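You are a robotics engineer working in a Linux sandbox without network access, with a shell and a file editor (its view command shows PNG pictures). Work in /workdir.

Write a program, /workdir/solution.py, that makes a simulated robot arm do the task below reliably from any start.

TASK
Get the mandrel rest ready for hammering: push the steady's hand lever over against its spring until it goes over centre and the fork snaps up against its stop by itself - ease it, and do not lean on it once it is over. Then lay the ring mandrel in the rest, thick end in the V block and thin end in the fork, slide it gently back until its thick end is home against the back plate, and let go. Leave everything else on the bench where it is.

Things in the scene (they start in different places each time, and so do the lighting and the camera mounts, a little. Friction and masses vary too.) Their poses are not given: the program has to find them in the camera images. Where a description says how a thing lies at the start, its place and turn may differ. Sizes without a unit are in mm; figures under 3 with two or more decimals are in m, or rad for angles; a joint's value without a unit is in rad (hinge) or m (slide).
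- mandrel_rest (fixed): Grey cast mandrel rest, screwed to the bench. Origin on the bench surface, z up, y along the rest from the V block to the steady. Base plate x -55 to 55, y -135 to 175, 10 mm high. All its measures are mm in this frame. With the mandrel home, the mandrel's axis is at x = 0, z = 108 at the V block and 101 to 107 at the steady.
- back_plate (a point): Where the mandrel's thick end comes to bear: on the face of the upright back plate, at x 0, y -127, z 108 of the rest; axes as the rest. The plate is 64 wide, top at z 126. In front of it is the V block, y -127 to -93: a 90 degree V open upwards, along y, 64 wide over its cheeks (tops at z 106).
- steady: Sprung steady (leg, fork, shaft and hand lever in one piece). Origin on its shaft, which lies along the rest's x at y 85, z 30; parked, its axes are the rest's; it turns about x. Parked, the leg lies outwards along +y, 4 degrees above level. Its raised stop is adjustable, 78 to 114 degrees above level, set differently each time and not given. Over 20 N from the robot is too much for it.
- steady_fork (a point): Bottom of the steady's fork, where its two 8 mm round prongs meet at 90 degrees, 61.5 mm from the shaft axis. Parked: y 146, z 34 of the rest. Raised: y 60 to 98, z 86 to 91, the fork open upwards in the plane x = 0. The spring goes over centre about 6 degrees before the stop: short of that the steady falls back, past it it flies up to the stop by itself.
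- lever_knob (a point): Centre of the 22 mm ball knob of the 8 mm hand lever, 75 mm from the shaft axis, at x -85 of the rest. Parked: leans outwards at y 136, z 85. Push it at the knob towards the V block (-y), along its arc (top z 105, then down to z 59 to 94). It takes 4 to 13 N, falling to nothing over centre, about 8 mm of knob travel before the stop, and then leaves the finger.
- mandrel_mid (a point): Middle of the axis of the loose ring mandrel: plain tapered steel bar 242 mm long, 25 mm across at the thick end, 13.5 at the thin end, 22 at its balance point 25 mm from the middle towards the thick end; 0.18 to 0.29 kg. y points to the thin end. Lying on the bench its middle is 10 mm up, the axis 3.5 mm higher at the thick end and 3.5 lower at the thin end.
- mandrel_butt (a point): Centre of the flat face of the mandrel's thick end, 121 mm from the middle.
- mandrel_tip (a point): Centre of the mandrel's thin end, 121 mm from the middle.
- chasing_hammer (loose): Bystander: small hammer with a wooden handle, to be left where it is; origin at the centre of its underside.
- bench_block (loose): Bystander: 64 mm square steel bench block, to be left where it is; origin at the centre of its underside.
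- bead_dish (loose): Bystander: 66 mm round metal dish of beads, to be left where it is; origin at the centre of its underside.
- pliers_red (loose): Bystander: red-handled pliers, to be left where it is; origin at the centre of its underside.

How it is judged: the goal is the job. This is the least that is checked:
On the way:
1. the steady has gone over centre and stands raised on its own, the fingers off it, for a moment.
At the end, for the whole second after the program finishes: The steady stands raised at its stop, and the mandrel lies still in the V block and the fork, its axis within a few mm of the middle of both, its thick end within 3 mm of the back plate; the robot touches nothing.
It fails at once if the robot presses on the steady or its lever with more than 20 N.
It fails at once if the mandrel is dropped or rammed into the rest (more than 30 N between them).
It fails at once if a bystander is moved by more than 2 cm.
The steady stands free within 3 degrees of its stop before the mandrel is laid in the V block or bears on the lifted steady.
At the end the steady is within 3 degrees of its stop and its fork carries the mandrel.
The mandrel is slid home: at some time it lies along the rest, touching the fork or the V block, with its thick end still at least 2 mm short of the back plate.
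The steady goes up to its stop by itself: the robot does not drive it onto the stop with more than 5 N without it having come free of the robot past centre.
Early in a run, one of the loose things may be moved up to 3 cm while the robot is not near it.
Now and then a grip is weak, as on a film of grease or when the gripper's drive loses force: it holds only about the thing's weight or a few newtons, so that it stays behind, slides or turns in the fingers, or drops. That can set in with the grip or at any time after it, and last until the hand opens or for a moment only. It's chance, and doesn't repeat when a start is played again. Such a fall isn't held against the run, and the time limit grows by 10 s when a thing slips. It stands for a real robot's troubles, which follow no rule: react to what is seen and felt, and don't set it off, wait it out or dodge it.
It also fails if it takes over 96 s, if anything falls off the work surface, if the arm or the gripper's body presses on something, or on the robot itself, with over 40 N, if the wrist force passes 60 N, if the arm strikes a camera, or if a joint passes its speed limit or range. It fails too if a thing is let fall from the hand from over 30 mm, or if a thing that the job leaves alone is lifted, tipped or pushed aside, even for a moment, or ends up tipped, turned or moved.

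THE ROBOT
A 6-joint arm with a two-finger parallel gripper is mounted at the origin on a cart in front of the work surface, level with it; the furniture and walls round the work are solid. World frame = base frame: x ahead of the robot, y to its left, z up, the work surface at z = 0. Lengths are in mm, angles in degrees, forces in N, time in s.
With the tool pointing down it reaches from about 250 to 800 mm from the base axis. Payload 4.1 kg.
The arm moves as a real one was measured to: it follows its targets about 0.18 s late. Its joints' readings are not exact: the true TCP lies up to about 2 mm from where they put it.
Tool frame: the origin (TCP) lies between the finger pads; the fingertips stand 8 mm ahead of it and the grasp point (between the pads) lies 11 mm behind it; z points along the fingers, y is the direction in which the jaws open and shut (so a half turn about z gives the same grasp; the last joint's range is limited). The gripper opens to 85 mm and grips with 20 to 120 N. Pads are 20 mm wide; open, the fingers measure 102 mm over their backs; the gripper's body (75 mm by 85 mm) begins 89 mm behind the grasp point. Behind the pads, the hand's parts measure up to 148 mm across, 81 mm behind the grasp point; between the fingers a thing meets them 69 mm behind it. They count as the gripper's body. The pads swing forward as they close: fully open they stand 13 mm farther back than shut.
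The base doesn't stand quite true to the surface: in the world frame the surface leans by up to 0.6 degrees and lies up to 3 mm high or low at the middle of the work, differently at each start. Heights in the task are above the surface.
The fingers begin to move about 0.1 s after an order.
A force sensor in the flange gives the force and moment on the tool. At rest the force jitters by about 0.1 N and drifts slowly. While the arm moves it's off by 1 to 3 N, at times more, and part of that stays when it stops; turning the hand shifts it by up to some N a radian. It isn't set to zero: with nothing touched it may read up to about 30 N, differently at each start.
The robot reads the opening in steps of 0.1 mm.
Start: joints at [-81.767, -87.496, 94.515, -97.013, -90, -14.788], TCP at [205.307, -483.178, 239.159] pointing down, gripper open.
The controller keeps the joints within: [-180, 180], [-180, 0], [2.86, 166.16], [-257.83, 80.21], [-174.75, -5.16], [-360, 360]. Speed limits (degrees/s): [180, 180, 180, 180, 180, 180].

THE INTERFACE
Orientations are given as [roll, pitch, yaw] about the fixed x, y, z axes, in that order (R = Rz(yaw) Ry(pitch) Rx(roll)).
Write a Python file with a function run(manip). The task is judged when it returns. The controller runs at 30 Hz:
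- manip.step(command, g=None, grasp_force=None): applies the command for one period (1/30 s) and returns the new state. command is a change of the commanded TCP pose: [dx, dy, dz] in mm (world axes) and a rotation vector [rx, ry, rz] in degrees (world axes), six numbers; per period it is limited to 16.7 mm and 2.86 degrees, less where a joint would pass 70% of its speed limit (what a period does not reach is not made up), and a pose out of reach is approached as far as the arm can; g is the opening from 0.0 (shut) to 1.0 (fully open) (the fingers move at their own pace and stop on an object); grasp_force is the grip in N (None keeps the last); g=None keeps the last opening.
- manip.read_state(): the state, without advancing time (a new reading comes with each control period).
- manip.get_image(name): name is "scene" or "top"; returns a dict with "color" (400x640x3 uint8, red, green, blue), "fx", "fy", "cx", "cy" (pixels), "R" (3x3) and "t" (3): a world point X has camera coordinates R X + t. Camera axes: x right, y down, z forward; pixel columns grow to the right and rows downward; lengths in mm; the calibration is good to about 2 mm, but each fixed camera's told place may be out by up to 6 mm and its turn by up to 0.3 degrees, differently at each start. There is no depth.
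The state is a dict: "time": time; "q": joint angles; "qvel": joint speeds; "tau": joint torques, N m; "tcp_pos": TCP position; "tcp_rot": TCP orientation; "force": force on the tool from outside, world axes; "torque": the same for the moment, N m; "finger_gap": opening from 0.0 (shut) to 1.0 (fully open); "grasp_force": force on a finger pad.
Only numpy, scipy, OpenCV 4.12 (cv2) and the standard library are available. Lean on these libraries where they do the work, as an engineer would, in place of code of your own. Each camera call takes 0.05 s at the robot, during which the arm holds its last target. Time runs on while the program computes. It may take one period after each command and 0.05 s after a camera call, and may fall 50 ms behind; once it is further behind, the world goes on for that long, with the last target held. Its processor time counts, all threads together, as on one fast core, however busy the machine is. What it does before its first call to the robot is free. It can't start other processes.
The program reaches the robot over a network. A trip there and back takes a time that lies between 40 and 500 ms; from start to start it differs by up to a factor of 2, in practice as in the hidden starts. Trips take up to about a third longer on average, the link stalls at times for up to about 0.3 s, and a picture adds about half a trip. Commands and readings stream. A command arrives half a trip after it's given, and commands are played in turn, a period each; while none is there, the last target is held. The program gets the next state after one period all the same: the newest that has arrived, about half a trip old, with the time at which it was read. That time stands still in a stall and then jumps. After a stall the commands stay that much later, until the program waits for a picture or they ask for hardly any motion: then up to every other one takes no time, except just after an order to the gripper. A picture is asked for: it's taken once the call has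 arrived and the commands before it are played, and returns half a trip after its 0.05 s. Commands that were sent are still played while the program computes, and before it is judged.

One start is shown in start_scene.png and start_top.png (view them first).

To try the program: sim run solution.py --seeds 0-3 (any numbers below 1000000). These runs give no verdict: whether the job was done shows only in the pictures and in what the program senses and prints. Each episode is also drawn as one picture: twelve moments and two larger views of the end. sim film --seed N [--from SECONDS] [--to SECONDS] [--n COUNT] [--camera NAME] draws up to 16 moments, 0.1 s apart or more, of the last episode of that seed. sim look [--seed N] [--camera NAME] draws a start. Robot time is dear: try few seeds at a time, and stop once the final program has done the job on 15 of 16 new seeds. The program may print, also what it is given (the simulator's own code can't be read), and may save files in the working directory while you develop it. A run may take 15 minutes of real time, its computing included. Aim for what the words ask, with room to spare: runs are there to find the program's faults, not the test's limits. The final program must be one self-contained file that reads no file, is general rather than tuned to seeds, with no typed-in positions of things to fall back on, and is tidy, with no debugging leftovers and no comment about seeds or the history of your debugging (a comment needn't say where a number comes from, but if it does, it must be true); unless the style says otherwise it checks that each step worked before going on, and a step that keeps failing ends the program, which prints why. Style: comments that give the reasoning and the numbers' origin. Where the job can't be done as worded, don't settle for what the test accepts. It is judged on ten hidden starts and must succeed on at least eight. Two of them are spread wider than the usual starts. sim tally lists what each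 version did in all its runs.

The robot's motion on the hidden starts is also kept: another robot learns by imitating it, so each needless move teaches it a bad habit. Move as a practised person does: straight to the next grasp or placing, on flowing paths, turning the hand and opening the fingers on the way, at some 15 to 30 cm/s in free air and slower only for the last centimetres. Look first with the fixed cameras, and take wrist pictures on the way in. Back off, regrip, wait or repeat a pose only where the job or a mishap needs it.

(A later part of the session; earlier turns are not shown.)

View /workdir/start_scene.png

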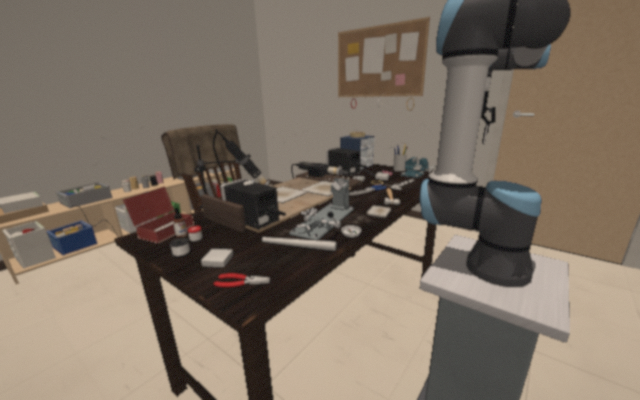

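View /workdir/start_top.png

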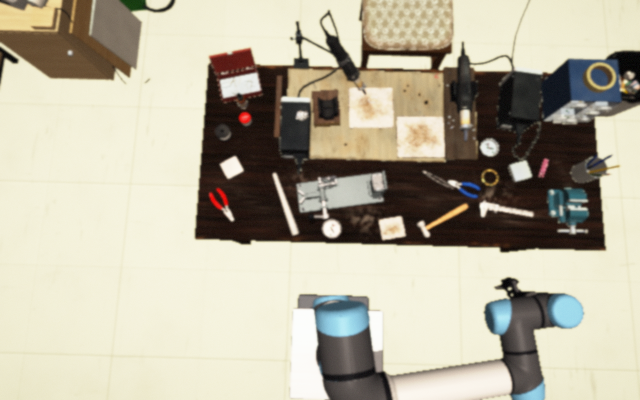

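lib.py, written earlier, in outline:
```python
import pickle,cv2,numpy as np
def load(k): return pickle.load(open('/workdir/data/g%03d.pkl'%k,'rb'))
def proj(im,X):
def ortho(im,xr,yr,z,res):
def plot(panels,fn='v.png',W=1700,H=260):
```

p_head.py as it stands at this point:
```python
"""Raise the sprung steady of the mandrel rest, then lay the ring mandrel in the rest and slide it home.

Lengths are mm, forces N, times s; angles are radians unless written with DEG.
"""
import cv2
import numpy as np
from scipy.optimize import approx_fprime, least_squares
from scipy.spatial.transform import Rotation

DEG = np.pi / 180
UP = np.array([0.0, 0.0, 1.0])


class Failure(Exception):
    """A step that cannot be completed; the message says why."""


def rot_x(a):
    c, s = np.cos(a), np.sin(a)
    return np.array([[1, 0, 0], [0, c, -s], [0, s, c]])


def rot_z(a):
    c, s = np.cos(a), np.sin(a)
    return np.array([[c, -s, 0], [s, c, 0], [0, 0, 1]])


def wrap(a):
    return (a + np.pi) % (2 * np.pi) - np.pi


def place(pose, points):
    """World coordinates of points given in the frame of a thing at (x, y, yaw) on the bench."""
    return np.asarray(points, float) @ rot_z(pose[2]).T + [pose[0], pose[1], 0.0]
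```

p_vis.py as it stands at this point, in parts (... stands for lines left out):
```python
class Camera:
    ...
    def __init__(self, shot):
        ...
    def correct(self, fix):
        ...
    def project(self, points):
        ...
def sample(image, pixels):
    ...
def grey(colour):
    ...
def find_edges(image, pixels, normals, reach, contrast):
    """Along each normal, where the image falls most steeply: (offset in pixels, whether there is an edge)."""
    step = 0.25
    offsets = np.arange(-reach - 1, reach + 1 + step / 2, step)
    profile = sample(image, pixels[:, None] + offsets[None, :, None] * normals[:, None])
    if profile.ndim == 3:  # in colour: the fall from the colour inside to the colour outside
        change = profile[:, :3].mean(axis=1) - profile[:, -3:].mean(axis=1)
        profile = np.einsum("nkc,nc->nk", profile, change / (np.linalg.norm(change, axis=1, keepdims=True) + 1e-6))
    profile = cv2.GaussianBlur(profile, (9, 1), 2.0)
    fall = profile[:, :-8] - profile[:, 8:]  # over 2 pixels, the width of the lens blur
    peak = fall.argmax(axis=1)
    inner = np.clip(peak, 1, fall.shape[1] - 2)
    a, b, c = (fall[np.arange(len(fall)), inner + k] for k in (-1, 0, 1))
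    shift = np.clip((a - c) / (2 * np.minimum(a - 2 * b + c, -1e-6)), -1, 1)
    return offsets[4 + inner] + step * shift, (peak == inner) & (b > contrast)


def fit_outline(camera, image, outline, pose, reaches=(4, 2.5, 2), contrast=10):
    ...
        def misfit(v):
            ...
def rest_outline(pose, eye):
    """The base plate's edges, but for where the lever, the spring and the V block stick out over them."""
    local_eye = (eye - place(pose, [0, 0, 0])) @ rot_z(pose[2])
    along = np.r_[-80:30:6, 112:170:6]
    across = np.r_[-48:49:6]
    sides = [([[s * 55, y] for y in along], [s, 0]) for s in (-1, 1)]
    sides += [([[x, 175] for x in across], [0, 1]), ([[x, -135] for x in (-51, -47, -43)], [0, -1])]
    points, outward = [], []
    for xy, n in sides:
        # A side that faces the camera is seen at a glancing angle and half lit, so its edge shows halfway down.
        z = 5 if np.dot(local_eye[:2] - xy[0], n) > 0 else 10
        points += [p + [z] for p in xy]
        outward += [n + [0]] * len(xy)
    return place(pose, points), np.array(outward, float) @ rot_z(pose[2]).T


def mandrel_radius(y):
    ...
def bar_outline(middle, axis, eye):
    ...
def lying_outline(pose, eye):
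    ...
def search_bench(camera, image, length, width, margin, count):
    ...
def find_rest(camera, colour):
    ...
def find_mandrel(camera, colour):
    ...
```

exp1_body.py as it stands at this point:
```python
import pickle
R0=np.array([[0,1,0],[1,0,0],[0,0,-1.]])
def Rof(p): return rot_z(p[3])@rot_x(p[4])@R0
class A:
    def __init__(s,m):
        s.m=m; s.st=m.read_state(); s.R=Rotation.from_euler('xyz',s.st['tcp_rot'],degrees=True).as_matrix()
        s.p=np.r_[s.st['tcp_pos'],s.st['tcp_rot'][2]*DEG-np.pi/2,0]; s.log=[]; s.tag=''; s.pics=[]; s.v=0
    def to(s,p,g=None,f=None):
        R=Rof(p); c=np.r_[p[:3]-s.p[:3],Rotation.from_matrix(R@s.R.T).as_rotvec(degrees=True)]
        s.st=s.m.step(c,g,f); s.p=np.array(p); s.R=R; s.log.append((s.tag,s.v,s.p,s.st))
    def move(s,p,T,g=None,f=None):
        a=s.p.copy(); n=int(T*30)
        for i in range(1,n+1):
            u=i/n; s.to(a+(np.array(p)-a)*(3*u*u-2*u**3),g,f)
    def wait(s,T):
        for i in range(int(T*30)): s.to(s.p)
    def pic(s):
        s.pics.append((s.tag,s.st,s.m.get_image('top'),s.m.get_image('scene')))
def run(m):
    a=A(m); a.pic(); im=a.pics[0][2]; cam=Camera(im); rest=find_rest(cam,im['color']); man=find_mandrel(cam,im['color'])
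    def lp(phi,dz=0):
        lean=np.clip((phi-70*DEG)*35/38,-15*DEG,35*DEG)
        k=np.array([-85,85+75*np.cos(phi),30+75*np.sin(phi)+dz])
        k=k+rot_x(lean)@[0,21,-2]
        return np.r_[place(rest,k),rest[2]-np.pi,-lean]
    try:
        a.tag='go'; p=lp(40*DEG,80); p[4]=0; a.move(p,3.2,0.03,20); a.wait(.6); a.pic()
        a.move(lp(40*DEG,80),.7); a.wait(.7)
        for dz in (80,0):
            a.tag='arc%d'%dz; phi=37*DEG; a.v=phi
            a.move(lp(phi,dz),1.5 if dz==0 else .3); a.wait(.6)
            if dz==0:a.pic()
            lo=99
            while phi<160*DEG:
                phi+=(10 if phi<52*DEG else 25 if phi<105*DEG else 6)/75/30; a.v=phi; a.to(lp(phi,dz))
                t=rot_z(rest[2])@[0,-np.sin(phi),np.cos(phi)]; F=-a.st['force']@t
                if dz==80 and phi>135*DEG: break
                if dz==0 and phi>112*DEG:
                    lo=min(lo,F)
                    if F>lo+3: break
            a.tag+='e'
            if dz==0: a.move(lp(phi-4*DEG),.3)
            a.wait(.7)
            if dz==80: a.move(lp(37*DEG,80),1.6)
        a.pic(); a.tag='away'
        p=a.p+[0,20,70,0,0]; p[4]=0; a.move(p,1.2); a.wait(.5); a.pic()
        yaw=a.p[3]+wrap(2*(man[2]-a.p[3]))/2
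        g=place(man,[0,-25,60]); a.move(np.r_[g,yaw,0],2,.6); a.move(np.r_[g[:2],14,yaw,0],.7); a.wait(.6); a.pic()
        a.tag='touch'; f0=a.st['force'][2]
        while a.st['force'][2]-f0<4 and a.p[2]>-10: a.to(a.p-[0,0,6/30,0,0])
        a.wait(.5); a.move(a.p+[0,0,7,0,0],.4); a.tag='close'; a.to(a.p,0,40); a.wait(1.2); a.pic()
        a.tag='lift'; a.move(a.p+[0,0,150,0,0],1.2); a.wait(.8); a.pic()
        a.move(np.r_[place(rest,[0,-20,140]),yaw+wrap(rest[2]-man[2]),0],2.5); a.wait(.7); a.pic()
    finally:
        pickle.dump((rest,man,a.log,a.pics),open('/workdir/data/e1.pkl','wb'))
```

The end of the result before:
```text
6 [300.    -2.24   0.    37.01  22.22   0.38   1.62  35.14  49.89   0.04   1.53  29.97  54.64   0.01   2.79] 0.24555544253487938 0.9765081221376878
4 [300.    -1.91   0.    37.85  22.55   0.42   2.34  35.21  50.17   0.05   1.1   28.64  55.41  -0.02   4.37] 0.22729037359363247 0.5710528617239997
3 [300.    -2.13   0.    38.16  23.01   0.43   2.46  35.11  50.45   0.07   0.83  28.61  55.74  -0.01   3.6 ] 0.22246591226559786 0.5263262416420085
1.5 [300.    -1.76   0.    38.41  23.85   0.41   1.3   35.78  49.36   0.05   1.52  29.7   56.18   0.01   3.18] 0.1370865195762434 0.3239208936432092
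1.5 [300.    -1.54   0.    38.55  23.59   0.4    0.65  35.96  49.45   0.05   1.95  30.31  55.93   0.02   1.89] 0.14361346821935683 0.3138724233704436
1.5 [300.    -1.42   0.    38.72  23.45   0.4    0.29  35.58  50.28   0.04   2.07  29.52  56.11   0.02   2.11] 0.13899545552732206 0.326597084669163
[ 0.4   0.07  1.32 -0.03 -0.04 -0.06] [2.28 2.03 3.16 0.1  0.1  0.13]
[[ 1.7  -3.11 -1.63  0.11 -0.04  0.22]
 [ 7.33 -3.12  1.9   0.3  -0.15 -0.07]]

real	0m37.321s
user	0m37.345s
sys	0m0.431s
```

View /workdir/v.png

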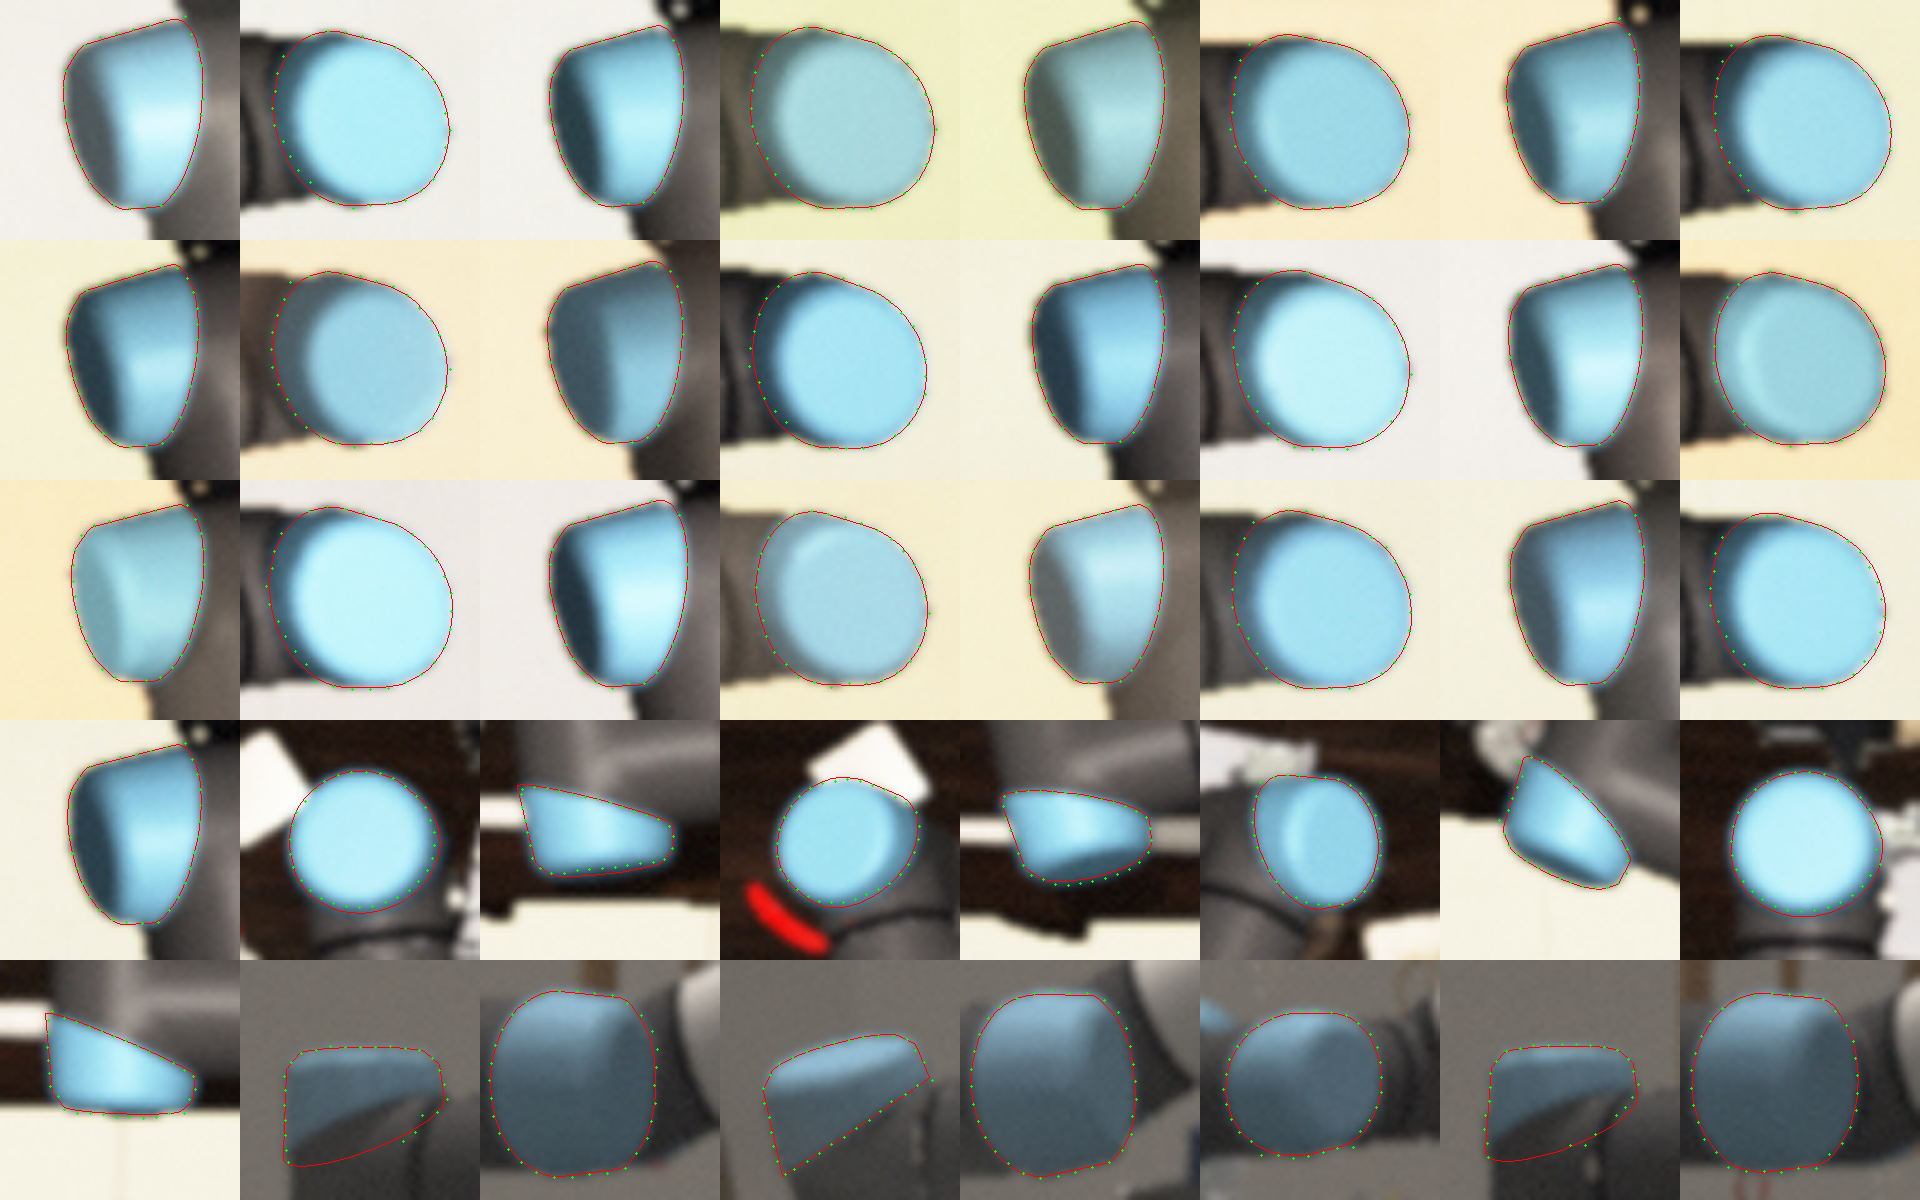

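```bash
cd /workdir; cat > p_head.py <<'E'
"""Raise the sprung steady of the mandrel rest, then lay the ring mandrel in the rest and slide it home.

The fixed cameras are told their poses to some 10 mm only, so they are first registered to the arm by
the blue caps on its wrist. Vision then brings the hand to within a millimetre or two, and the wrist
sensor decides when the lever is over, when the mandrel is seated and when it is home.

Lengths are mm, forces N, times s; angles are radians. A frame is a 4 x 4 pose in the world.
"""
from collections import namedtuple

import cv2
import numpy as np
from scipy.optimize import approx_fprime, least_squares
from scipy.spatial.transform import Rotation

DEG = np.pi / 180
PERIOD = 1 / 30
UP = np.array([0.0, 0.0, 1.0])

# The rest in its own frame, and the mandrel, from the task's description.
SHAFT = np.array([-85.0, 85.0, 30.0])  # where the lever's plane meets the shaft
LEVER_LENGTH = 75.0
KNOB_RADIUS = 11.0
LEVER_PARKED = 47 * DEG  # above level: the knob at y 136, z 85
LEG_BEHIND_LEVER = 43 * DEG  # the parked leg lies at 4 degrees
CENTRE_TO_STOP = 6 * DEG
BUTT_HOME = np.array([0.0, -127.0, 108.0])
HALF_LENGTH = 121.0
BALANCE = -25.0  # along the mandrel, from its middle towards the thin end
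FULL_OPENING = 85.0


class Failure(Exception):
    """A step that cannot be completed; the message says why."""


# ---------------------------------------------------------------------------------------------- geometry

def frame(shift=(0, 0, 0), turn=(0, 0, 0)):
    """The frame with this origin and rotation vector."""
    T = np.eye(4)
    T[:3, :3] = cv2.Rodrigues(np.array(turn, float))[0]
    T[:3, 3] = shift
    return T


def frame_from_axes(origin, x, z):
    T = frame(origin)
    T[:3, :3] = np.column_stack([x, np.cross(z, x), z])
    return T


def to_world(T, points):
    return np.asarray(points, float) @ T[:3, :3].T + T[:3, 3]


def to_local(T, points):
    return (np.asarray(points, float) - T[:3, 3]) @ T[:3, :3]


def rotation_between(A, B):
    """The rotation vector, in world axes, that turns frame A into frame B."""
    return Rotation.from_matrix(B[:3, :3] @ A[:3, :3].T).as_rotvec()


def heading(T):
    return np.arctan2(T[1, 0], T[0, 0])


def unit(v):
    return v / np.linalg.norm(v, axis=-1, keepdims=True)


def wrap(angle):
    return (angle + np.pi) % (2 * np.pi) - np.pi


def mandrel_radius(y):
    """At y from the middle towards the thin end: 25 mm across at one end, 13.5 at the other."""
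    return 12.5 - 5.75 * (y + HALF_LENGTH) / (2 * HALF_LENGTH)


# The mandrel above its footprint on the bench: middle 10 mm up, axis falling 3.5 mm towards the thin end.
LYING = frame((0, 0, 10), (-3.5 / HALF_LENGTH, 0, 0))

E
cat > p_vis.py <<'E'

# ------------------------------------------------------------------------------------------------ vision

# Edge points of one thing in one picture: model points, image normals, where the edges were seen, and
# which of the outline's points these are.
Edges = namedtuple("Edges", "camera points normals pixels found")


class Camera:
    """A pinhole camera whose told pose can be corrected."""

    def __init__(self, shot):
        self.focal = np.array([shot["fx"], shot["fy"]])
        self.centre = np.array([shot["cx"], shot["cy"]])
        R = np.array(shot["R"])
        self.told = frame_from_axes(-R.T @ shot["t"], R[0], R[2])
        self.pose = self.told

    @property
    def eye(self):
        return self.pose[:3, 3]

    def project(self, points):
        c = to_local(self.pose, points)
        return self.focal * c[..., :2] / c[..., 2:] + self.centre

    def sample(self, image, points):
        """The image at a 2-D array of world points."""
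        return sample(image, self.project(points))


def sample(image, pixels):
    p = pixels.astype(np.float32)
    return cv2.remap(image, p[..., 0], p[..., 1], cv2.INTER_LINEAR, borderMode=cv2.BORDER_REPLICATE)


def grey(colour):
    return cv2.cvtColor(colour, cv2.COLOR_RGB2GRAY)


def blueness(colour):
    """High on the wrist's caps, lit or shaded alike."""
    red, blue = colour[..., 0], colour[..., 2]
    return 400 * np.clip((blue - red) / (blue + red + 30), -0.02, 0.14)


def find_edges(image, pixels, normals, reach):
    """Where the image falls most steeply along each normal: (offset in pixels, whether that is an edge)."""
    step = 0.25
    offsets = np.arange(-reach - 1, reach + 1 + step / 2, step)
    profile = sample(image, pixels[:, None] + offsets[None, :, None] * normals[:, None])
    if profile.ndim == 3:  # in colour, the fall is from the colour inside to the colour outside
        change = profile[:, :3].mean(axis=1) - profile[:, -3:].mean(axis=1)
        profile = np.einsum("nkc,nc->nk", profile, unit(change + 1e-3))
    profile = cv2.GaussianBlur(profile, (9, 1), 2.0)
    fall = profile[:, :-8] - profile[:, 8:]  # over 2 pixels, about the width of the blur
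    peak = fall.argmax(axis=1)
    inner = np.clip(peak, 1, fall.shape[1] - 2)
    a, b, c = (fall[np.arange(len(fall)), inner + k] for k in (-1, 0, 1))
    shift = np.clip((a - c) / (2 * np.minimum(a - 2 * b + c, -1e-6)), -1, 1)
    return offsets[4 + inner] + step * shift, (peak == inner) & (b > 8)  # pixel noise is 1 to 2 levels


def edge_misfit(edges, T):
    return ((edges.pixels - edges.camera.project(to_world(T, edges.points))) * edges.normals).sum(axis=1)


def solve_linearised(misfit, size, **options):
    """Least squares about zero. Over a few pixels projection is linear, so one Jacobian does."""
    zero = np.zeros(size)
    at_zero, slope = misfit(zero), approx_fprime(zero, misfit, 1e-5)
    return least_squares(lambda v: at_zero + slope @ v, zero, lambda v: slope.copy(), ftol=1e-4, **options)


def fit_outline(views, outline, T, spread, reaches):
    """Move frame T until a thing's outline lies on its edges; returns the frame and each view's Edges.

    views are (camera, image) pairs; outline(eye) gives silhouette points and their outward directions in
    the thing's frame; spread is how far T may be out along and about its own axes. Each view also gets
    a common swelling of the outline, since blur and shading make things look wider or narrower.
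    """
    for reach in reaches:
        seen = []
        for camera, image in views:
            points, outward = outline(to_local(T, camera.eye))
            pixels = camera.project(to_world(T, points))
            normals = unit(camera.project(to_world(T, points + outward)) - pixels)
            offset, found = find_edges(image, pixels, normals, reach)
            seen.append(Edges(camera, points, normals, pixels + offset[:, None] * normals, found))

        def moved(v):
            return T @ frame(*(v[:6] * spread).reshape(2, 3))

        def misfit(v):
            pose = moved(v)
            return np.concatenate([(edge_misfit(e, pose) - swell) * e.found for e, swell in zip(seen, v[6:])]
                                  + [0.3 * v[:6], v[6:]])

        v = solve_linearised(misfit, 6 + len(views), loss="cauchy", f_scale=0.35).x
        T = moved(v)
    inliers = []
    for e, swell in zip(seen, v[6:]):
        good = e.found & (np.abs(edge_misfit(e, T) - swell) < 0.6)
        inliers.append(Edges(e.camera, e.points[good], e.normals[good], (e.pixels - swell * e.normals)[good], good))
    return T, inliers


def rest_outline(eye):
    """The base plate's edges, but for where the lever, the spring and the V block stick out over them."""
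    along = np.r_[-80:30:6, 112:170:6]
    sides = [([[s * 55, y] for y in along], [s, 0]) for s in (-1, 1)]
    sides += [([[x, 175] for x in range(-48, 49, 6)], [0, 1]), ([[x, -135] for x in (-51, -47, -43)], [0, -1])]
    points, outward = [], []
    for xy, normal in sides:
        # A side that faces the camera is narrow and half lit, so its edge shows halfway down its 10 mm.
        z = 5 if np.dot(eye[:2] - xy[0], normal) > 0 else 10
        points += [p + [z] for p in xy]
        outward += [normal + [0]] * len(xy)
    return np.array(points, float), np.array(outward, float)


def rest_far_edge(eye):
    """From a low camera only the base plate's far edge is a single clean step."""
    side = -np.sign(eye[0])
    points = np.array([[55 * side, y, 10] for y in np.r_[-100:10:6, 130:172:4]], float)
    return points, np.tile([side, 0, 0], (len(points), 1))


def mandrel_flanks(eye):
    side = unit(np.cross([0, 1, 0], eye))
    y = np.tile(np.linspace(-113, 113, 24), 2)[:, None]
    outward = np.repeat([side, -side], 24, axis=0)
    return y * [0, 1, 0] + mandrel_radius(y) * outward, outward


def mandrel_outline(eye):
    """The flanks, then three points on each end. An end that faces away shows as its nearer rim."""
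    points, outward = mandrel_flanks(eye)
    side, towards_eye = outward[0], unit(eye * [1, 0, 1])
    for s in (-1, 1):
        rim = towards_eye * (s * eye[1] < HALF_LENGTH) + np.outer([-0.3, 0, 0.3], side)
        points = np.vstack([points, [0, s * HALF_LENGTH, 0] + mandrel_radius(s * HALF_LENGTH) * rim])
        outward = np.vstack([outward, [[0, s, 0]] * 3])
    return points, outward


# A wrist cap is the hull of three rings round its joint's axis (z), the lowest cut at a slant:
# (radius, height above the crossing of the axes, slope), fitted to pictures of this arm.
CAP_RINGS = ((38.6, 23.0, 0.41), (35.9, 49.0, 0.0), (30.0, 55.5, 0.0))
CAP_POINTS = np.array([[r * np.cos(a), r * np.sin(a), h + slope * r * np.cos(a)]
                       for r, h, slope in CAP_RINGS for a in np.arange(48) * 7.5 * DEG])


def cap_outline(eye):
    view = unit(-eye)
    across = unit(np.cross(view, [0.6, 0.8, 0]))
    plane = np.array([across, np.cross(view, across)])
    flat = (CAP_POINTS - eye) @ plane.T * (np.linalg.norm(eye) / ((CAP_POINTS - eye) @ view))[:, None]
    hull = cv2.convexHull(flat.astype(np.float32), returnPoints=False)[:, 0]
    hull = np.append(hull, hull[0])
    sides = np.diff(flat[hull], axis=0)
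    arc = np.append(0, np.cumsum(np.linalg.norm(sides, axis=1)))
    at = np.arange(32) / 32 * arc[-1]
    i = np.searchsorted(arc, at, side="right") - 1
    points = np.column_stack([np.interp(at, arc, c) for c in CAP_POINTS[hull].T])
    outward = unit(sides[i, ::-1] * [1, -1]) @ plane
    # The far half of the lowest ring is behind the joint's housing.
    hidden = (hull[i] < 48) & (hull[i + 1] < 48) & (points[:, :2] @ eye[:2] < 0)
    return points[~hidden], outward[~hidden]


def cap_frames(tool, base_angle):
    """The caps of the last two joints. The axes cross 300 mm behind the TCP, and 100 mm from there."""
    sideways = np.array([np.sin(base_angle), -np.cos(base_angle), 0])
    axis6 = -tool[:3, 2]
    axis5 = unit(np.cross(sideways, axis6))
    axis5 *= -np.sign(axis5 @ [np.cos(base_angle), np.sin(base_angle), 0])
    wrist = tool[:3, 3] + 300 * axis6
    return frame_from_axes(wrist, axis5, axis6), frame_from_axes(wrist + 98.5 * axis5, sideways, axis5)


def bench_level(camera, image):
    """A plan of the bench within reach, 5 mm a cell, and the bare bench's grey: the darkest large area."""
    xs, ys = np.arange(250, 850, 5.0), np.arange(-700, 700, 5.0)
    plan = camera.sample(image, np.stack(np.broadcast_arrays(xs[None, :], ys[:, None], 10.0), axis=-1))
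    return plan, np.array([xs[0], ys[0]]), np.percentile(plan, 20)


def search_bench(camera, image, length, width, count):
    """The `count` best places (x, y, yaw) for a bright rectangle with dark bench round it."""
    plan, corner, dark = bench_level(camera, image)
    # The bench's grain stays below about twice its dark level; lit steel is at four times or more.
    bright = (255 * np.clip((plan / dark - 1.7) / 2.5, 0, 1)).astype(np.uint8)
    n_long, n_wide = length // 5 | 1, width // 5 | 1
    du, dv = n_wide // 2 + 3, n_long // 2 + 3
    hits = []
    for yaw in np.arange(0, 180, 4) * DEG:
        turn = frame(turn=yaw * UP)[:2, :2]
        size = (np.abs(turn) @ plan.shape[::-1]).astype(int)
        to_plan = np.c_[turn, np.array(plan.shape[::-1]) / 2 - turn @ size / 2]
        view = cv2.warpAffine(bright, to_plan, size.tolist(), flags=cv2.INTER_LINEAR | cv2.WARP_INVERSE_MAP,
                              borderValue=255)
        inside, flank, end = (cv2.blur(view, k).astype(np.float32)
                              for k in ((n_wide, n_long), (1, n_long), (n_wide, 1)))
        score = (inside - 0.5 * (np.roll(flank, du, 1) + np.roll(flank, -du, 1))
                 - 0.15 * (np.roll(end, dv, 0) + np.roll(end, -dv, 0)))
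        for _ in range(count):
            _, best, _, (u, v) = cv2.minMaxLoc(score)
            hits.append((best, *(to_plan @ [u, v, 1] * 5 + corner), yaw))
            cv2.circle(score, (u, v), 16, -255.0, -1)
    places = []
    for _, x, y, yaw in sorted(hits, reverse=True):
        if len(places) < count and all(np.hypot(x - p[0], y - p[1]) > 60 for p in places):
            places.append((x, y, yaw))
    return places


class Survey:
    """One estimate of both cameras' poses, the bench's plane, the rest and the lying mandrel."""

    # One standard deviation of what the task allows: 6 mm and 0.3 degrees for a camera, 3 mm and
    # 0.6 degrees for the bench. The things' places on the bench are as good as free.
    CAMERA = np.array([3, 3, 3, 0.15 * DEG, 0.15 * DEG, 0.15 * DEG])
    BENCH = np.array([0, 0, 2, 0.3 * DEG, 0.3 * DEG, 0])
    FLAT = np.array([30, 30, 0, 0, 0, 20 * DEG])
    LOOSE = np.array([30, 30, 5, 0.5 * DEG, 0.5 * DEG, 20 * DEG])

    def __init__(self, arm):
        self.arm = arm
        self.cameras, self.pictures = {}, {}
        self.errors = {"top": np.zeros(6), "scene": np.zeros(6), "bench": np.zeros(6)}
        self.middle = np.zeros(3)  # the point about which the bench leans
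        self.places = {}  # frames on the level bench
        self.edges = {}  # per thing: (Edges, how many pixels they may be out together)
        self.caps = []  # (Edges, frame of the cap, pixels)

    def frame_of(self, name):
        T = self.bench() @ self.places[name]
        return T @ LYING if name == "mandrel" else T

    def bench(self):
        return frame(self.middle) @ frame(*(self.errors["bench"] * self.BENCH).reshape(2, 3)) @ frame(-self.middle)

    def view(self, name):
        return self.cameras[name], grey(self.pictures[name])

    def look(self, *names):
        """Take pictures with the arm at rest, and note where its caps are in them."""
        for name in names:
            shot = self.arm.picture(name)
            self.cameras.setdefault(name, Camera(shot))
            self.pictures[name] = shot["color"].astype(np.float32)
        for name in names:
            camera, colour = self.cameras[name], self.pictures[name]
            blue = blueness(colour)
            for cap in cap_frames(self.arm.tool(), self.arm.state["q"][0] * DEG):
                if unit(to_local(cap, camera.eye))[2] < -0.12:  # seen from behind, its housing hides it
                    continue
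                shift = np.array([8, 8, 8, 0, 0, 0])
                T, _ = fit_outline([(camera, blue)], cap_outline, cap, shift, (5,))
                _, (edges,) = fit_outline([(camera, colour)], cap_outline, T, shift, (2, 1.5))
                if edges.found.mean() > 0.6:
                    self.caps.append((edges, cap, 0.25))

    def adjust(self):
        """Fit everything to all the edges seen so far."""
        errors, places = dict(self.errors), dict(self.places)
        sightings = self.caps + [(e, name, sigma) for name in places for e, sigma in self.edges[name]]

        def apply(v):
            v = v.reshape(-1, 6)
            self.errors = {name: errors[name] + d for name, d in zip(errors, v)}
            self.places = {name: places[name] @ frame(*(d * self.FLAT).reshape(2, 3))
                           for name, d in zip(places, v[len(errors):])}
            for name, camera in self.cameras.items():
                camera.pose = camera.told @ frame(*(self.errors[name] * self.CAMERA).reshape(2, 3))

        def misfit(v):
            apply(v)
            frames = {name: self.frame_of(name) for name in places}
            # An outline's points err together, so all of them count as about two measurements.
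            terms = [edge_misfit(e, frames[at] if isinstance(at, str) else at) / (sigma * np.sqrt(len(e.points) / 2))
                     for e, at, sigma in sightings]
            return np.concatenate(terms + list(self.errors.values()) + [v[6 * len(errors):]])

        apply(solve_linearised(misfit, 6 * (len(errors) + len(places))).x)

    def set_place(self, name, T, edges):
        on_level = np.linalg.inv(self.bench()) @ T
        self.places[name] = frame((*on_level[:2, 3], 0), heading(on_level) * UP)
        self.edges[name] = [(edges, 0.2)]

    def add_side_view(self, name, outline):
        """The low camera's view of a thing found from above, which tells the bench's height there."""
        _, (edges,) = fit_outline([self.view("scene")], outline, self.frame_of(name), self.LOOSE, (3, 2))
        if edges.found.mean() > 0.6:
            self.edges[name].append((edges, 0.3))

    def find_rest(self):
        camera, image = view = self.view("top")
        for x, y, yaw in search_bench(camera, image, 305, 105, 3):
            fits = []
            for turn in (yaw, yaw + np.pi):
                guess = frame((x, y, 0), turn * UP) @ frame((0, -20, 0))  # the plate's middle is at y 20
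                T, (edges,) = fit_outline([view], rest_outline, guess, self.FLAT, (6, 3, 2))
                # Which end is which: the shaft sticks out beyond the plate on the lever's side only.
                shaft = to_world(T, [SHAFT + np.outer(range(0, 17, 4), [1, 0, 0])])
                fits.append((camera.sample(image, shaft).min(), T, edges))
            _, T, edges = max(fits, key=lambda fit: fit[0])
            if edges.found.mean() > 0.7:
                self.middle = to_world(T, (0, 100, 0))
                self.set_place("rest", T, edges)
                self.adjust()
                return
        raise Failure("the mandrel rest is not to be seen")

    def find_mandrel(self):
        """Whether the mandrel is seen lying on the bench."""
        view = self.view("top")
        for x, y, yaw in search_bench(*view, 236, 15, 4):
            for turn in (yaw, yaw + np.pi):
                guess = self.bench() @ frame((x, y, 0), turn * UP) @ LYING
                T, (edges,) = fit_outline([view], mandrel_outline, guess, self.FLAT, (5, 3, 2))
                # The wrong way round, or on the hammer's handle, at most 3 points in 4 fit.
                if edges.found.mean() > 0.82:
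                    self.set_place("mandrel", T, edges)
                    self.add_side_view("mandrel", mandrel_flanks)
                    self.adjust()
                    return True
        return False

E
cat > p_arm.py <<'E'

# ------------------------------------------------------------------------------------------------ motion

def rounded_path(corners, radius):
    """Points every millimetre along a polyline with rounded corners."""
    corners = np.array(corners, float)
    legs = np.linalg.norm(np.diff(corners, axis=0), axis=1) + 1e-9
    room = legs * np.r_[0.9, [0.5] * (len(legs) - 2), 0.9][:len(legs)]
    u = np.linspace(0, 1, 60)[:, None]
    points = [corners[:1]]
    for i in range(1, len(corners) - 1):
        before = corners[i] + (corners[i - 1] - corners[i]) * min(radius, room[i - 1]) / legs[i - 1]
        after = corners[i] + (corners[i + 1] - corners[i]) * min(radius, room[i]) / legs[i]
        points.append((1 - u) ** 2 * before + 2 * u * (1 - u) * corners[i] + u ** 2 * after)
    points = np.vstack(points + [corners[-1:]])
    arc = np.append(0, np.cumsum(np.linalg.norm(np.diff(points, axis=0), axis=1)))
    at = np.linspace(0, arc[-1], max(int(arc[-1]), 20))
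    return np.column_stack([np.interp(at, arc, c) for c in points.T]), at


class Arm:
    """Keeps the commanded tool frame, and turns goals into the controller's increments."""

    SPEED = 280.0
    ACCELERATION = 600.0
    TURN_RATE = 78 * DEG  # the controller clips at 86 degrees a second
    MOMENT_ARM = 0.29  # m; a sideways force at the fingertips shows as this much moment per newton

    def __init__(self, manip):
        self.manip = manip
        self.state = manip.read_state()
        self.fresh = True  # whether the last step brought a new reading
        self.target = self.tool()
        self.recent = [self.wrench()]
        self.zero = self.wrench()

    def tool(self):
        T = frame(self.state["tcp_pos"])
        T[:3, :3] = Rotation.from_euler("xyz", self.state["tcp_rot"], degrees=True).as_matrix()
        return T

    def wrench(self):
        return np.r_[self.state["force"], self.state["torque"]]

    def gap(self):
        return self.state["finger_gap"] * FULL_OPENING

    def tare(self):
        self.zero = np.mean(self.recent[-5:], axis=0)

    def load(self, T, readings=1):
        """Force and moment on the tool since the last tare, in the axes of frame T."""
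        force, moment = (np.mean(self.recent[-readings:], axis=0) - self.zero).reshape(2, 3) @ T[:3, :3]
        return force, moment

    def step(self, T=None, gap=None, grip=None):
        T = self.target if T is None else T
        command = np.r_[T[:3, 3] - self.target[:3, 3], rotation_between(self.target, T) / DEG]
        before = self.state["time"]
        self.state = self.manip.step(command, None if gap is None else gap / FULL_OPENING, grip)
        self.target = T
        self.fresh = self.state["time"] > before
        if self.fresh:
            self.recent = self.recent[-14:] + [self.wrench()]

    def lag(self):
        return np.linalg.norm(self.target[:3, 3] - self.state["tcp_pos"])

    def settle(self, within=0.3):
        """Hold until the arm, which runs 0.2 to 0.6 s behind its commands, has arrived."""
        for _ in range(45):
            if self.lag() < within and np.abs(self.state["qvel"]).max() < 4 * within:
                return
            self.step()
        self.target = self.tool()  # a clipped command is not made up, so go on from where the arm is

    def picture(self, name):
        shot = self.manip.get_image(name)
        self.state = self.manip.read_state()
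        return shot

    def travel(self, goal, via=(), radius=80, turn=None, turning=(0, 0), speed=SPEED, end_speed=0, watch=None):
        """One flowing move past the corners `via`; returns False if watch() called it off.

        The hand keeps its attitude for the first and last `turning` mm. `turn` picks the way round the
        vertical when the shorter one will not do.
        """
        start = self.target
        points, arc = rounded_path([start[:3, 3], *via, goal[:3, 3]], radius)
        turn = wrap(heading(goal) - heading(start)) if turn is None else turn
        tilt = rotation_between(start, frame(turn=-turn * UP) @ goal)
        # The share of the turn done along the path: an even rate that eases in and out.
        u = np.clip((arc - turning[0]) / max(arc[-1] - sum(turning), 1e-6), 0, 1)
        share = np.cumsum(np.clip(5 * np.minimum(u, 1 - u), 0, 1) + 1e-9)
        share = (share - share[0]) / (share[-1] - share[0])

        ds = max(arc[1], 1e-6)
        bend = np.linalg.norm(np.gradient(np.gradient(points, ds, axis=0), ds, axis=0), axis=1)
        spin = np.gradient(share, ds) * (abs(turn) + np.linalg.norm(tilt))
        v = np.minimum(np.sqrt(self.ACCELERATION / (bend + 1e-9)), self.TURN_RATE / (spin + 1e-9)).clip(max=speed)
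        v[0], v[-1] = 0, end_speed
        for order in (range(1, len(v)), range(len(v) - 2, -1, -1)):
            for i in order:
                v[i] = min(v[i], np.sqrt(v[i - order.step] ** 2 + 2 * self.ACCELERATION * ds))
        times = np.append(0, np.cumsum(2 * ds / (v[1:] + v[:-1])))
        for t in np.linspace(0, times[-1], int(times[-1] / PERIOD) + 2)[1:]:
            s = np.interp(t, times, share)
            T = frame(turn=s * turn * UP) @ frame(turn=s * tilt) @ start
            T[:3, 3] = [np.interp(t, times, c) for c in points.T]
            self.step(T)
            if watch and watch():
                return False
        return True

    def shift(self, offset):
        self.step(frame(offset) @ self.target)

    def creep(self, direction, distance, speed, touched):
        """Feel forward until touched(); returns whether it did, and holds the place where it was felt.

        The command never leads the last reading by more than 0.3 s of travel, so that a slow or stalled
        link cannot drive the stiff arm further into a contact.
        """
        start = self.target[:3, 3]
        for _ in range(int((3 * distance / speed + 2) / PERIOD)):
            felt = (self.state["tcp_pos"] - start) @ direction
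            sent = (self.target[:3, 3] - start) @ direction
            if touched():
                self.shift((felt - sent) * direction)
                return True
            if felt > distance - 0.2:
                break
            self.shift(max(min(sent + speed * PERIOD, felt + 0.3 * speed, distance) - sent, 0) * direction)
        return False

    def last_joint_after(self, goal, turn):
        """The last joint's angle after going to `goal`: it follows the base and counters the hand's turn."""
        swing = np.arctan2(goal[1, 3], goal[0, 3]) - np.arctan2(self.target[1, 3], self.target[0, 3])
        return self.state["q"][5] * DEG + swing - turn


def hand_down(flipped):
    """The tool pointing along a frame's -z with its jaws along x, one way round or the other."""
    return frame_from_axes((0, 0, 0), (0, -1 if flipped else 1, 0), -UP)


def nearer_hand(arm, T):
    """The one of the two equal hand attitudes in frame T that needs the smaller turn."""
    return min((hand_down(f) for f in (False, True)), key=lambda h: abs(wrap(heading(T @ h) - heading(arm.target))))

E
cat > p_task.py <<'E'

# ------------------------------------------------------------------------------------------------- lever

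class LeverPush:
    """Pushes the knob along its arc with the flat edge of the shut fingers."""

    FACE = 10.0  # half the pads' width
    START = LEVER_PARKED - 10 * DEG
    HAND_MOMENT = 1.52  # N m of the hand's own weight when level, as read while leaning it in free air

    def __init__(self, arm, survey):
        self.arm, self.survey = arm, survey
        self.hand = nearer_hand(arm, survey.frame_of("rest"))

    @staticmethod
    def lean(angle):
        """The hand leans with the lever, which keeps its edge square to the knob's path and its tip off
        the rod. It stops leaning before the earliest centre (115 degrees) so that the sensor is quiet."""
        return np.interp(angle, [62 * DEG, 108 * DEG], [-20 * DEG, 32 * DEG])

    def knob_to_tcp(self, angle, eased):
        """The finger is drawn outwards a little faster than the knob rolls on it. Its friction then lifts
        the knob along the arc; pressing inwards instead would double the load on the lever."""
        outward = np.interp(angle / DEG, [47, 62, 108, 120], [-8.0, -4.3, -3.0, 0.0]) + eased
        return frame(turn=(self.lean(angle), 0, 0)) @ frame((0, KNOB_RADIUS + self.FACE, outward))

    def tool_at(self, angle, eased=0.0):
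        knob = SHAFT + LEVER_LENGTH * np.array([0, np.cos(angle), np.sin(angle)])
        return self.survey.frame_of("rest") @ frame(knob) @ self.knob_to_tcp(angle, eased) @ self.hand

    def approach(self):
        arm, survey = self.arm, self.survey
        goal = self.tool_at(self.START)
        arm.step(gap=2, grip=20)
        # Over the knob (top at z 96) and down behind it.
        above = to_world(survey.frame_of("rest"), (SHAFT[0], 185, 165))
        arm.travel(goal, via=[above], radius=70, turning=(0, 20))
        arm.settle()
        survey.look("top", "scene")
        survey.adjust()

    def push(self):
        """Ease the lever over centre; returns the angle at which it left the finger, or None."""
        arm, rest = self.arm, self.survey.frame_of("rest")
        arm.tare()
        offset = arm.target[:3, 3] - self.tool_at(self.START)[:3, 3]  # what the last look corrected
        angle, rate, eased = self.START, 0.0, 0.0
        sent, angles, forces = [], [], []
        for _ in range(int(25 / PERIOD)):
            offset *= 0.75
            arm.step(frame(offset) @ self.tool_at(angle, eased))
            sent.append((angle, *arm.target[:3, 3]))
            if not arm.fresh:
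                continue
            reached = self.angle_reached(np.array(sent))
            force, moment = arm.load(rest)
            # The moment gives the force on the finger's edge some ten times more finely than the force does.
            weight = self.HAND_MOMENT * (np.sin(self.lean(self.START)) - np.sin(self.lean(reached)))
            press = (moment[0] - weight) / arm.MOMENT_ARM
            angles.append(reached)
            forces.append(press)
            if np.linalg.norm(force) > 17.5 or reached > 158 * DEG:
                return None
            if reached > 75 * DEG and max(forces) < 2:
                return None  # it takes at least 4 N, so the finger has missed the knob
            centre = self.centre_passed(np.array(angles), np.array(forces))
            if centre is not None:
                return centre
            inward = force @ [0, np.cos(reached), np.sin(reached)]
            if inward > 2 and angle < 120 * DEG:
                eased = min(eased + 0.5 * (inward - 2) * PERIOD, 4.0)
            # The stop is at least 6 degrees beyond any angle at which the knob still presses, and the force
            # falls by less than 0.6 N a degree. Leading by no more than that, the finger never meets the stop.
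            free = max(108 * DEG, reached + 2.2 * DEG + max(press - 1, 0) / 0.6 * DEG)
            top_rate = np.interp(angle, [50 * DEG, 60 * DEG], [16 * DEG, 32 * DEG])
            rate = min(rate + 120 * DEG * PERIOD, top_rate, max(free - angle, 0) / (3 * PERIOD))
            angle += rate * PERIOD
        return None

    def angle_reached(self, sent):
        """The lever angle at which the commanded path passes the arm's last reading."""
        distance = np.linalg.norm(sent[:, 1:] - self.arm.state["tcp_pos"], axis=1)
        near = sent[distance.argmin()]
        tangent = self.survey.frame_of("rest")[:3, :3] @ [0, -np.sin(near[0]), np.cos(near[0])]
        return near[0] + (self.arm.state["tcp_pos"] - near[1:]) @ tangent / LEVER_LENGTH

    @staticmethod
    def centre_passed(angles, forces):
        """Over centre the falling force levels out at nothing: the angle of that kink, once it shows."""
        back = angles[-1] - angles
        late, early = back < 1.2 * DEG, (back > 1.5 * DEG) & (back < 7 * DEG)
        if angles[-1] < 110 * DEG or late.sum() < 4 or early.sum() < 4 or forces[late].mean() > 1.0:
            return None
        fall, slope = (np.polyfit(angles[part], forces[part], 1)[0] for part in (early, late))
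        return angles[-1] - 1.0 * DEG if slope > 0.3 * fall or fall > -0.02 / DEG else None

    def leave(self):
        """Back and up off the knob, still leaning, which leaves the top camera a view of the steady."""
        arm = self.arm
        back = self.survey.frame_of("rest")[:3, 1]
        goal = frame(8 * back + 35 * UP) @ arm.target
        arm.travel(goal, via=[arm.target[:3, 3] + 6 * back + 6 * UP])
        arm.settle()


def raise_steady(arm, survey):
    """Returns the leg's angle at its stop."""
    lever = LeverPush(arm, survey)
    lever.approach()
    centre = lever.push()
    lever.leave()
    survey.look("top", "scene")
    survey.adjust()
    survey.add_side_view("rest", rest_far_edge)
    print("centre", centre and centre / DEG)
    return centre + CENTRE_TO_STOP - LEG_BEHIND_LEVER


# ----------------------------------------------------------------------------------------------- mandrel

CARRY_HEIGHT = 155.0
SHORT_OF_HOME = 12.0


def seat(survey, leg):
    """The mandrel's frame when it is home. In the fork its axis lies 77 mm from the shaft, along the leg."""
    fork = SHAFT * [0, 1, 1] + 77 * np.array([0, np.cos(leg), np.sin(leg)])
    axis = unit(fork - BUTT_HOME)
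    return survey.frame_of("rest") @ frame(BUTT_HOME + HALF_LENGTH * axis, (np.arcsin(axis[2]), 0, 0))


def at_height(point, z):
    return np.array([point[0], point[1], z])


def run(manip):
    arm = Arm(manip)
    survey = Survey(arm)
    survey.look("top")
    survey.find_rest()
    leg = raise_steady(arm, survey)
    if not survey.find_mandrel():
        raise Failure("no mandrel")
    mandrel = survey.frame_of("mandrel")
    print("bench", survey.errors["bench"] * survey.BENCH * [1, 1, 1, 57, 57, 57], mandrel[:3, 3])
    grasp = mandrel @ frame((0, BALANCE, 0.5)) @ frame(turn=(3.5 / 121, 0, 0))
    grasp = grasp @ nearer_hand(arm, grasp)
    arm.step(gap=38, grip=30)
    arm.travel(frame(6 * UP) @ grasp, via=[at_height(arm.target[:3, 3], 150), at_height(grasp[:3, 3], 130)], turning=(0, 40))
    arm.settle(); survey.look("top", "scene"); arm.tare()
    t = arm.creep(-UP, 16, 3, lambda: arm.load(np.eye(4))[0][2] > 1.5)
    print("table touch", t, arm.state["tcp_pos"][2] - grasp[2, 3])
    arm.settle()
    arm.travel(grasp); arm.settle(); arm.tare()
    arm.step(gap=0, grip=30)
    for _ in range(25): arm.step()
    print("gap", arm.gap(), arm.state["grasp_force"], arm.load(grasp))
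    hold = np.linalg.inv(mandrel) @ grasp
    home = seat(survey, leg)
    rest = survey.frame_of("rest")
    over = frame(SHORT_OF_HOME * rest[:3, 1] + 18 * UP) @ home @ hold
    arm.travel(over, via=[at_height(grasp[:3, 3], 160), at_height(over[:3, 3], 155)], radius=50, turning=(100, 25))
    arm.settle(); survey.look("top", "scene")
    for _ in range(5): arm.step()
    print("weight", arm.load(rest, 5)); arm.tare()
    arm.travel(frame(-13 * UP) @ over); arm.settle()
    t = arm.creep(-UP, 12, 3, lambda: arm.load(rest)[0][2] > 5)
    print("seat", t, arm.state["tcp_pos"][2] - (over[2, 3] - 18), arm.load(rest))
    for _ in range(15): arm.step()
    f0 = arm.load(rest)[0][1]
    t = arm.creep(-rest[:3, 1], 20, 4, lambda: arm.load(rest)[0][1] > 7)
    print("home", t, to_local(rest, arm.state["tcp_pos"]) - to_local(rest, (home @ hold)[:3, 3]), arm.load(rest))
    for _ in range(15): arm.step()
    arm.step(gap=45)
    for _ in range(20): arm.step()
    arm.travel(frame(60 * UP) @ arm.target); arm.settle(); survey.look("top", "scene")
E
cat > p_dev.py <<'E'

import pickle,os,time as _t
np.set_printoptions(precision=2,suppress=True,linewidth=200)
class _Rec:
    def __init__(s,m): s.m=m; s.log=[]; s.shots=[]; s.marks=[]
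    def step(s,c,g=None,f=None):
        st=s.m.step(c,g,f); s.log.append((np.array(c),g,f,st)); return st
    def read_state(s): return s.m.read_state()
    def get_image(s,n):
        im=s.m.get_image(n); s.shots.append((n,s.m.read_state(),im,len(s.log))); return im
_run=run
def run(m):
    r=_Rec(m); keep={}
    _i=Survey.__init__
    def init(self,*a): _i(self,*a); keep['s']=self
    Survey.__init__=init
    try: _run(r)
    finally:
        pics=[]
        for n,st,im,k in r.shots:
            if pics and pics[-1][0]==k: pics[-1][1]=st
            else: pics.append([k,st,None,None])
            pics[-1][2 if n=='top' else 3]=im
        name='r%.3f'%abs(r.shots[0][2]['t'][0]); s=keep['s']
        pickle.dump(dict(log=r.log,pics=pics,frames={k:s.frame_of(k) for k in s.places},cams={k:c.pose for k,c in s.cameras.items()}),open('/workdir/data/%s.pkl'%name,'wb')); print(name,'pics at',[round(p[1]['time'],1) for p in pics])
E
cat > mk.sh <<'E'
cat p_head.py p_vis.py p_arm.py p_task.py > solution.py; cat solution.py p_dev.py > dev.py
E
sh mk.sh; cat > replay.py <<'E'
from lib import *
import time
exec(open('solution.py').read())
np.set_printoptions(precision=2,suppress=True,linewidth=200)
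class FA:
    tool=Arm.tool
    def set(s,p): s.state=p[1]; s.p=p
    def picture(s,n): return s.p[2 if n=='top' else 3]
E
python3 - <<'E'
exec(open('replay.py').read())
P=pickle.load(open('data/e1.pkl','rb'))[3]
a=FA(); s=Survey(a); a.set(P[0]); t=time.process_time(); s.look('top'); s.find_rest(); print(time.process_time()-t,s.frame_of('rest')[:3,3],s.errors)
for i in (2,3):
    a.set(P[i]); t=time.process_time(); s.look('top','scene'); s.adjust(); print(time.process_time()-t,s.frame_of('rest')[:3,3],s.errors,[round(c[0].found.mean(),2) for c in s.caps])
t=time.process_time(); print(s.find_mandrel(),s.frame_of('mandrel')[:3,3],s.errors,time.process_time()-t)
s.add_side_view('rest',rest_far_edge); s.adjust(); print(s.frame_of('rest')[:3,3],s.errors,[[e.found.mean() for e,_ in v] for v in s.edges.values()])
rest=s.frame_of('rest'); print(to_local(rest,to_world(frame((575.3,51.3,0),(0,0,-9.4*DEG)),(-85,151.5,81.3))))
# black box height
E
```

```text
0.4257334679999998 [579.67  45.71   0.22] {'top': array([ 0.43, -0.69, -0.73,  0.5 ,  1.07,  0.11]), 'scene': array([-0., -0., -0.,  0., -0.,  0.]), 'bench': array([ 0.  ,  0.  ,  0.11,  0.01, -0.01, -0.  ])}
0.1894835340000003 [576.15  46.68   0.16] {'top': array([ 0.35, -0.53, -0.44, -0.21,  0.87, -1.4 ]), 'scene': array([-0.87,  0.07,  1.23, -0.27, -0.21, -0.25]), 'bench': array([ 0.  , -0.  ,  0.08,  0.01,  0.  ,  0.  ])} [np.float64(0.94), np.float64(0.94), np.float64(0.77), np.float64(0.97), np.float64(0.91), np.float64(0.97)]
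0.11269582400000022 [575.57  47.05   0.17] {'top': array([ 0.27, -0.8 , -0.5 , -0.54,  0.84, -1.37]), 'scene': array([-0.81, -0.07,  1.49, -0.45, -0.47, -0.01]), 'bench': array([-0.  ,  0.  ,  0.08,  0.01,  0.  ,  0.  ])} [np.float64(0.94), np.float64(0.94), np.float64(0.77), np.float64(0.97), np.float64(0.91), np.float64(0.97), np.float64(0.9), np.float64(0.94), np.float64(0.9)]
True [448.78 334.87  12.61] {'top': array([ 0.27, -0.58, -0.54, -0.29,  0.84, -1.38]), 'scene': array([-0.71, -0.12,  1.12, -0.72, -0.48, -0.35]), 'bench': array([ 0.  ,  0.  ,  1.07,  0.19,  0.38, -0.  ])} 0.1536714090000002
[575.41  46.7    2.  ] {'top': array([ 0.22, -0.62, -0.52, -0.34,  0.89, -1.38]), 'scene': array([-0.69, -0.09,  1.09, -0.69, -0.55, -0.27]), 'bench': array([ 0.  , -0.  ,  1.04,  0.2 ,  0.49, -0.  ])} [[np.float64(0.9743589743589743), np.float64(0.6333333333333333)], [np.float64(1.0), np.float64(1.0)]]
[-85.08 156.61  78.97]
```

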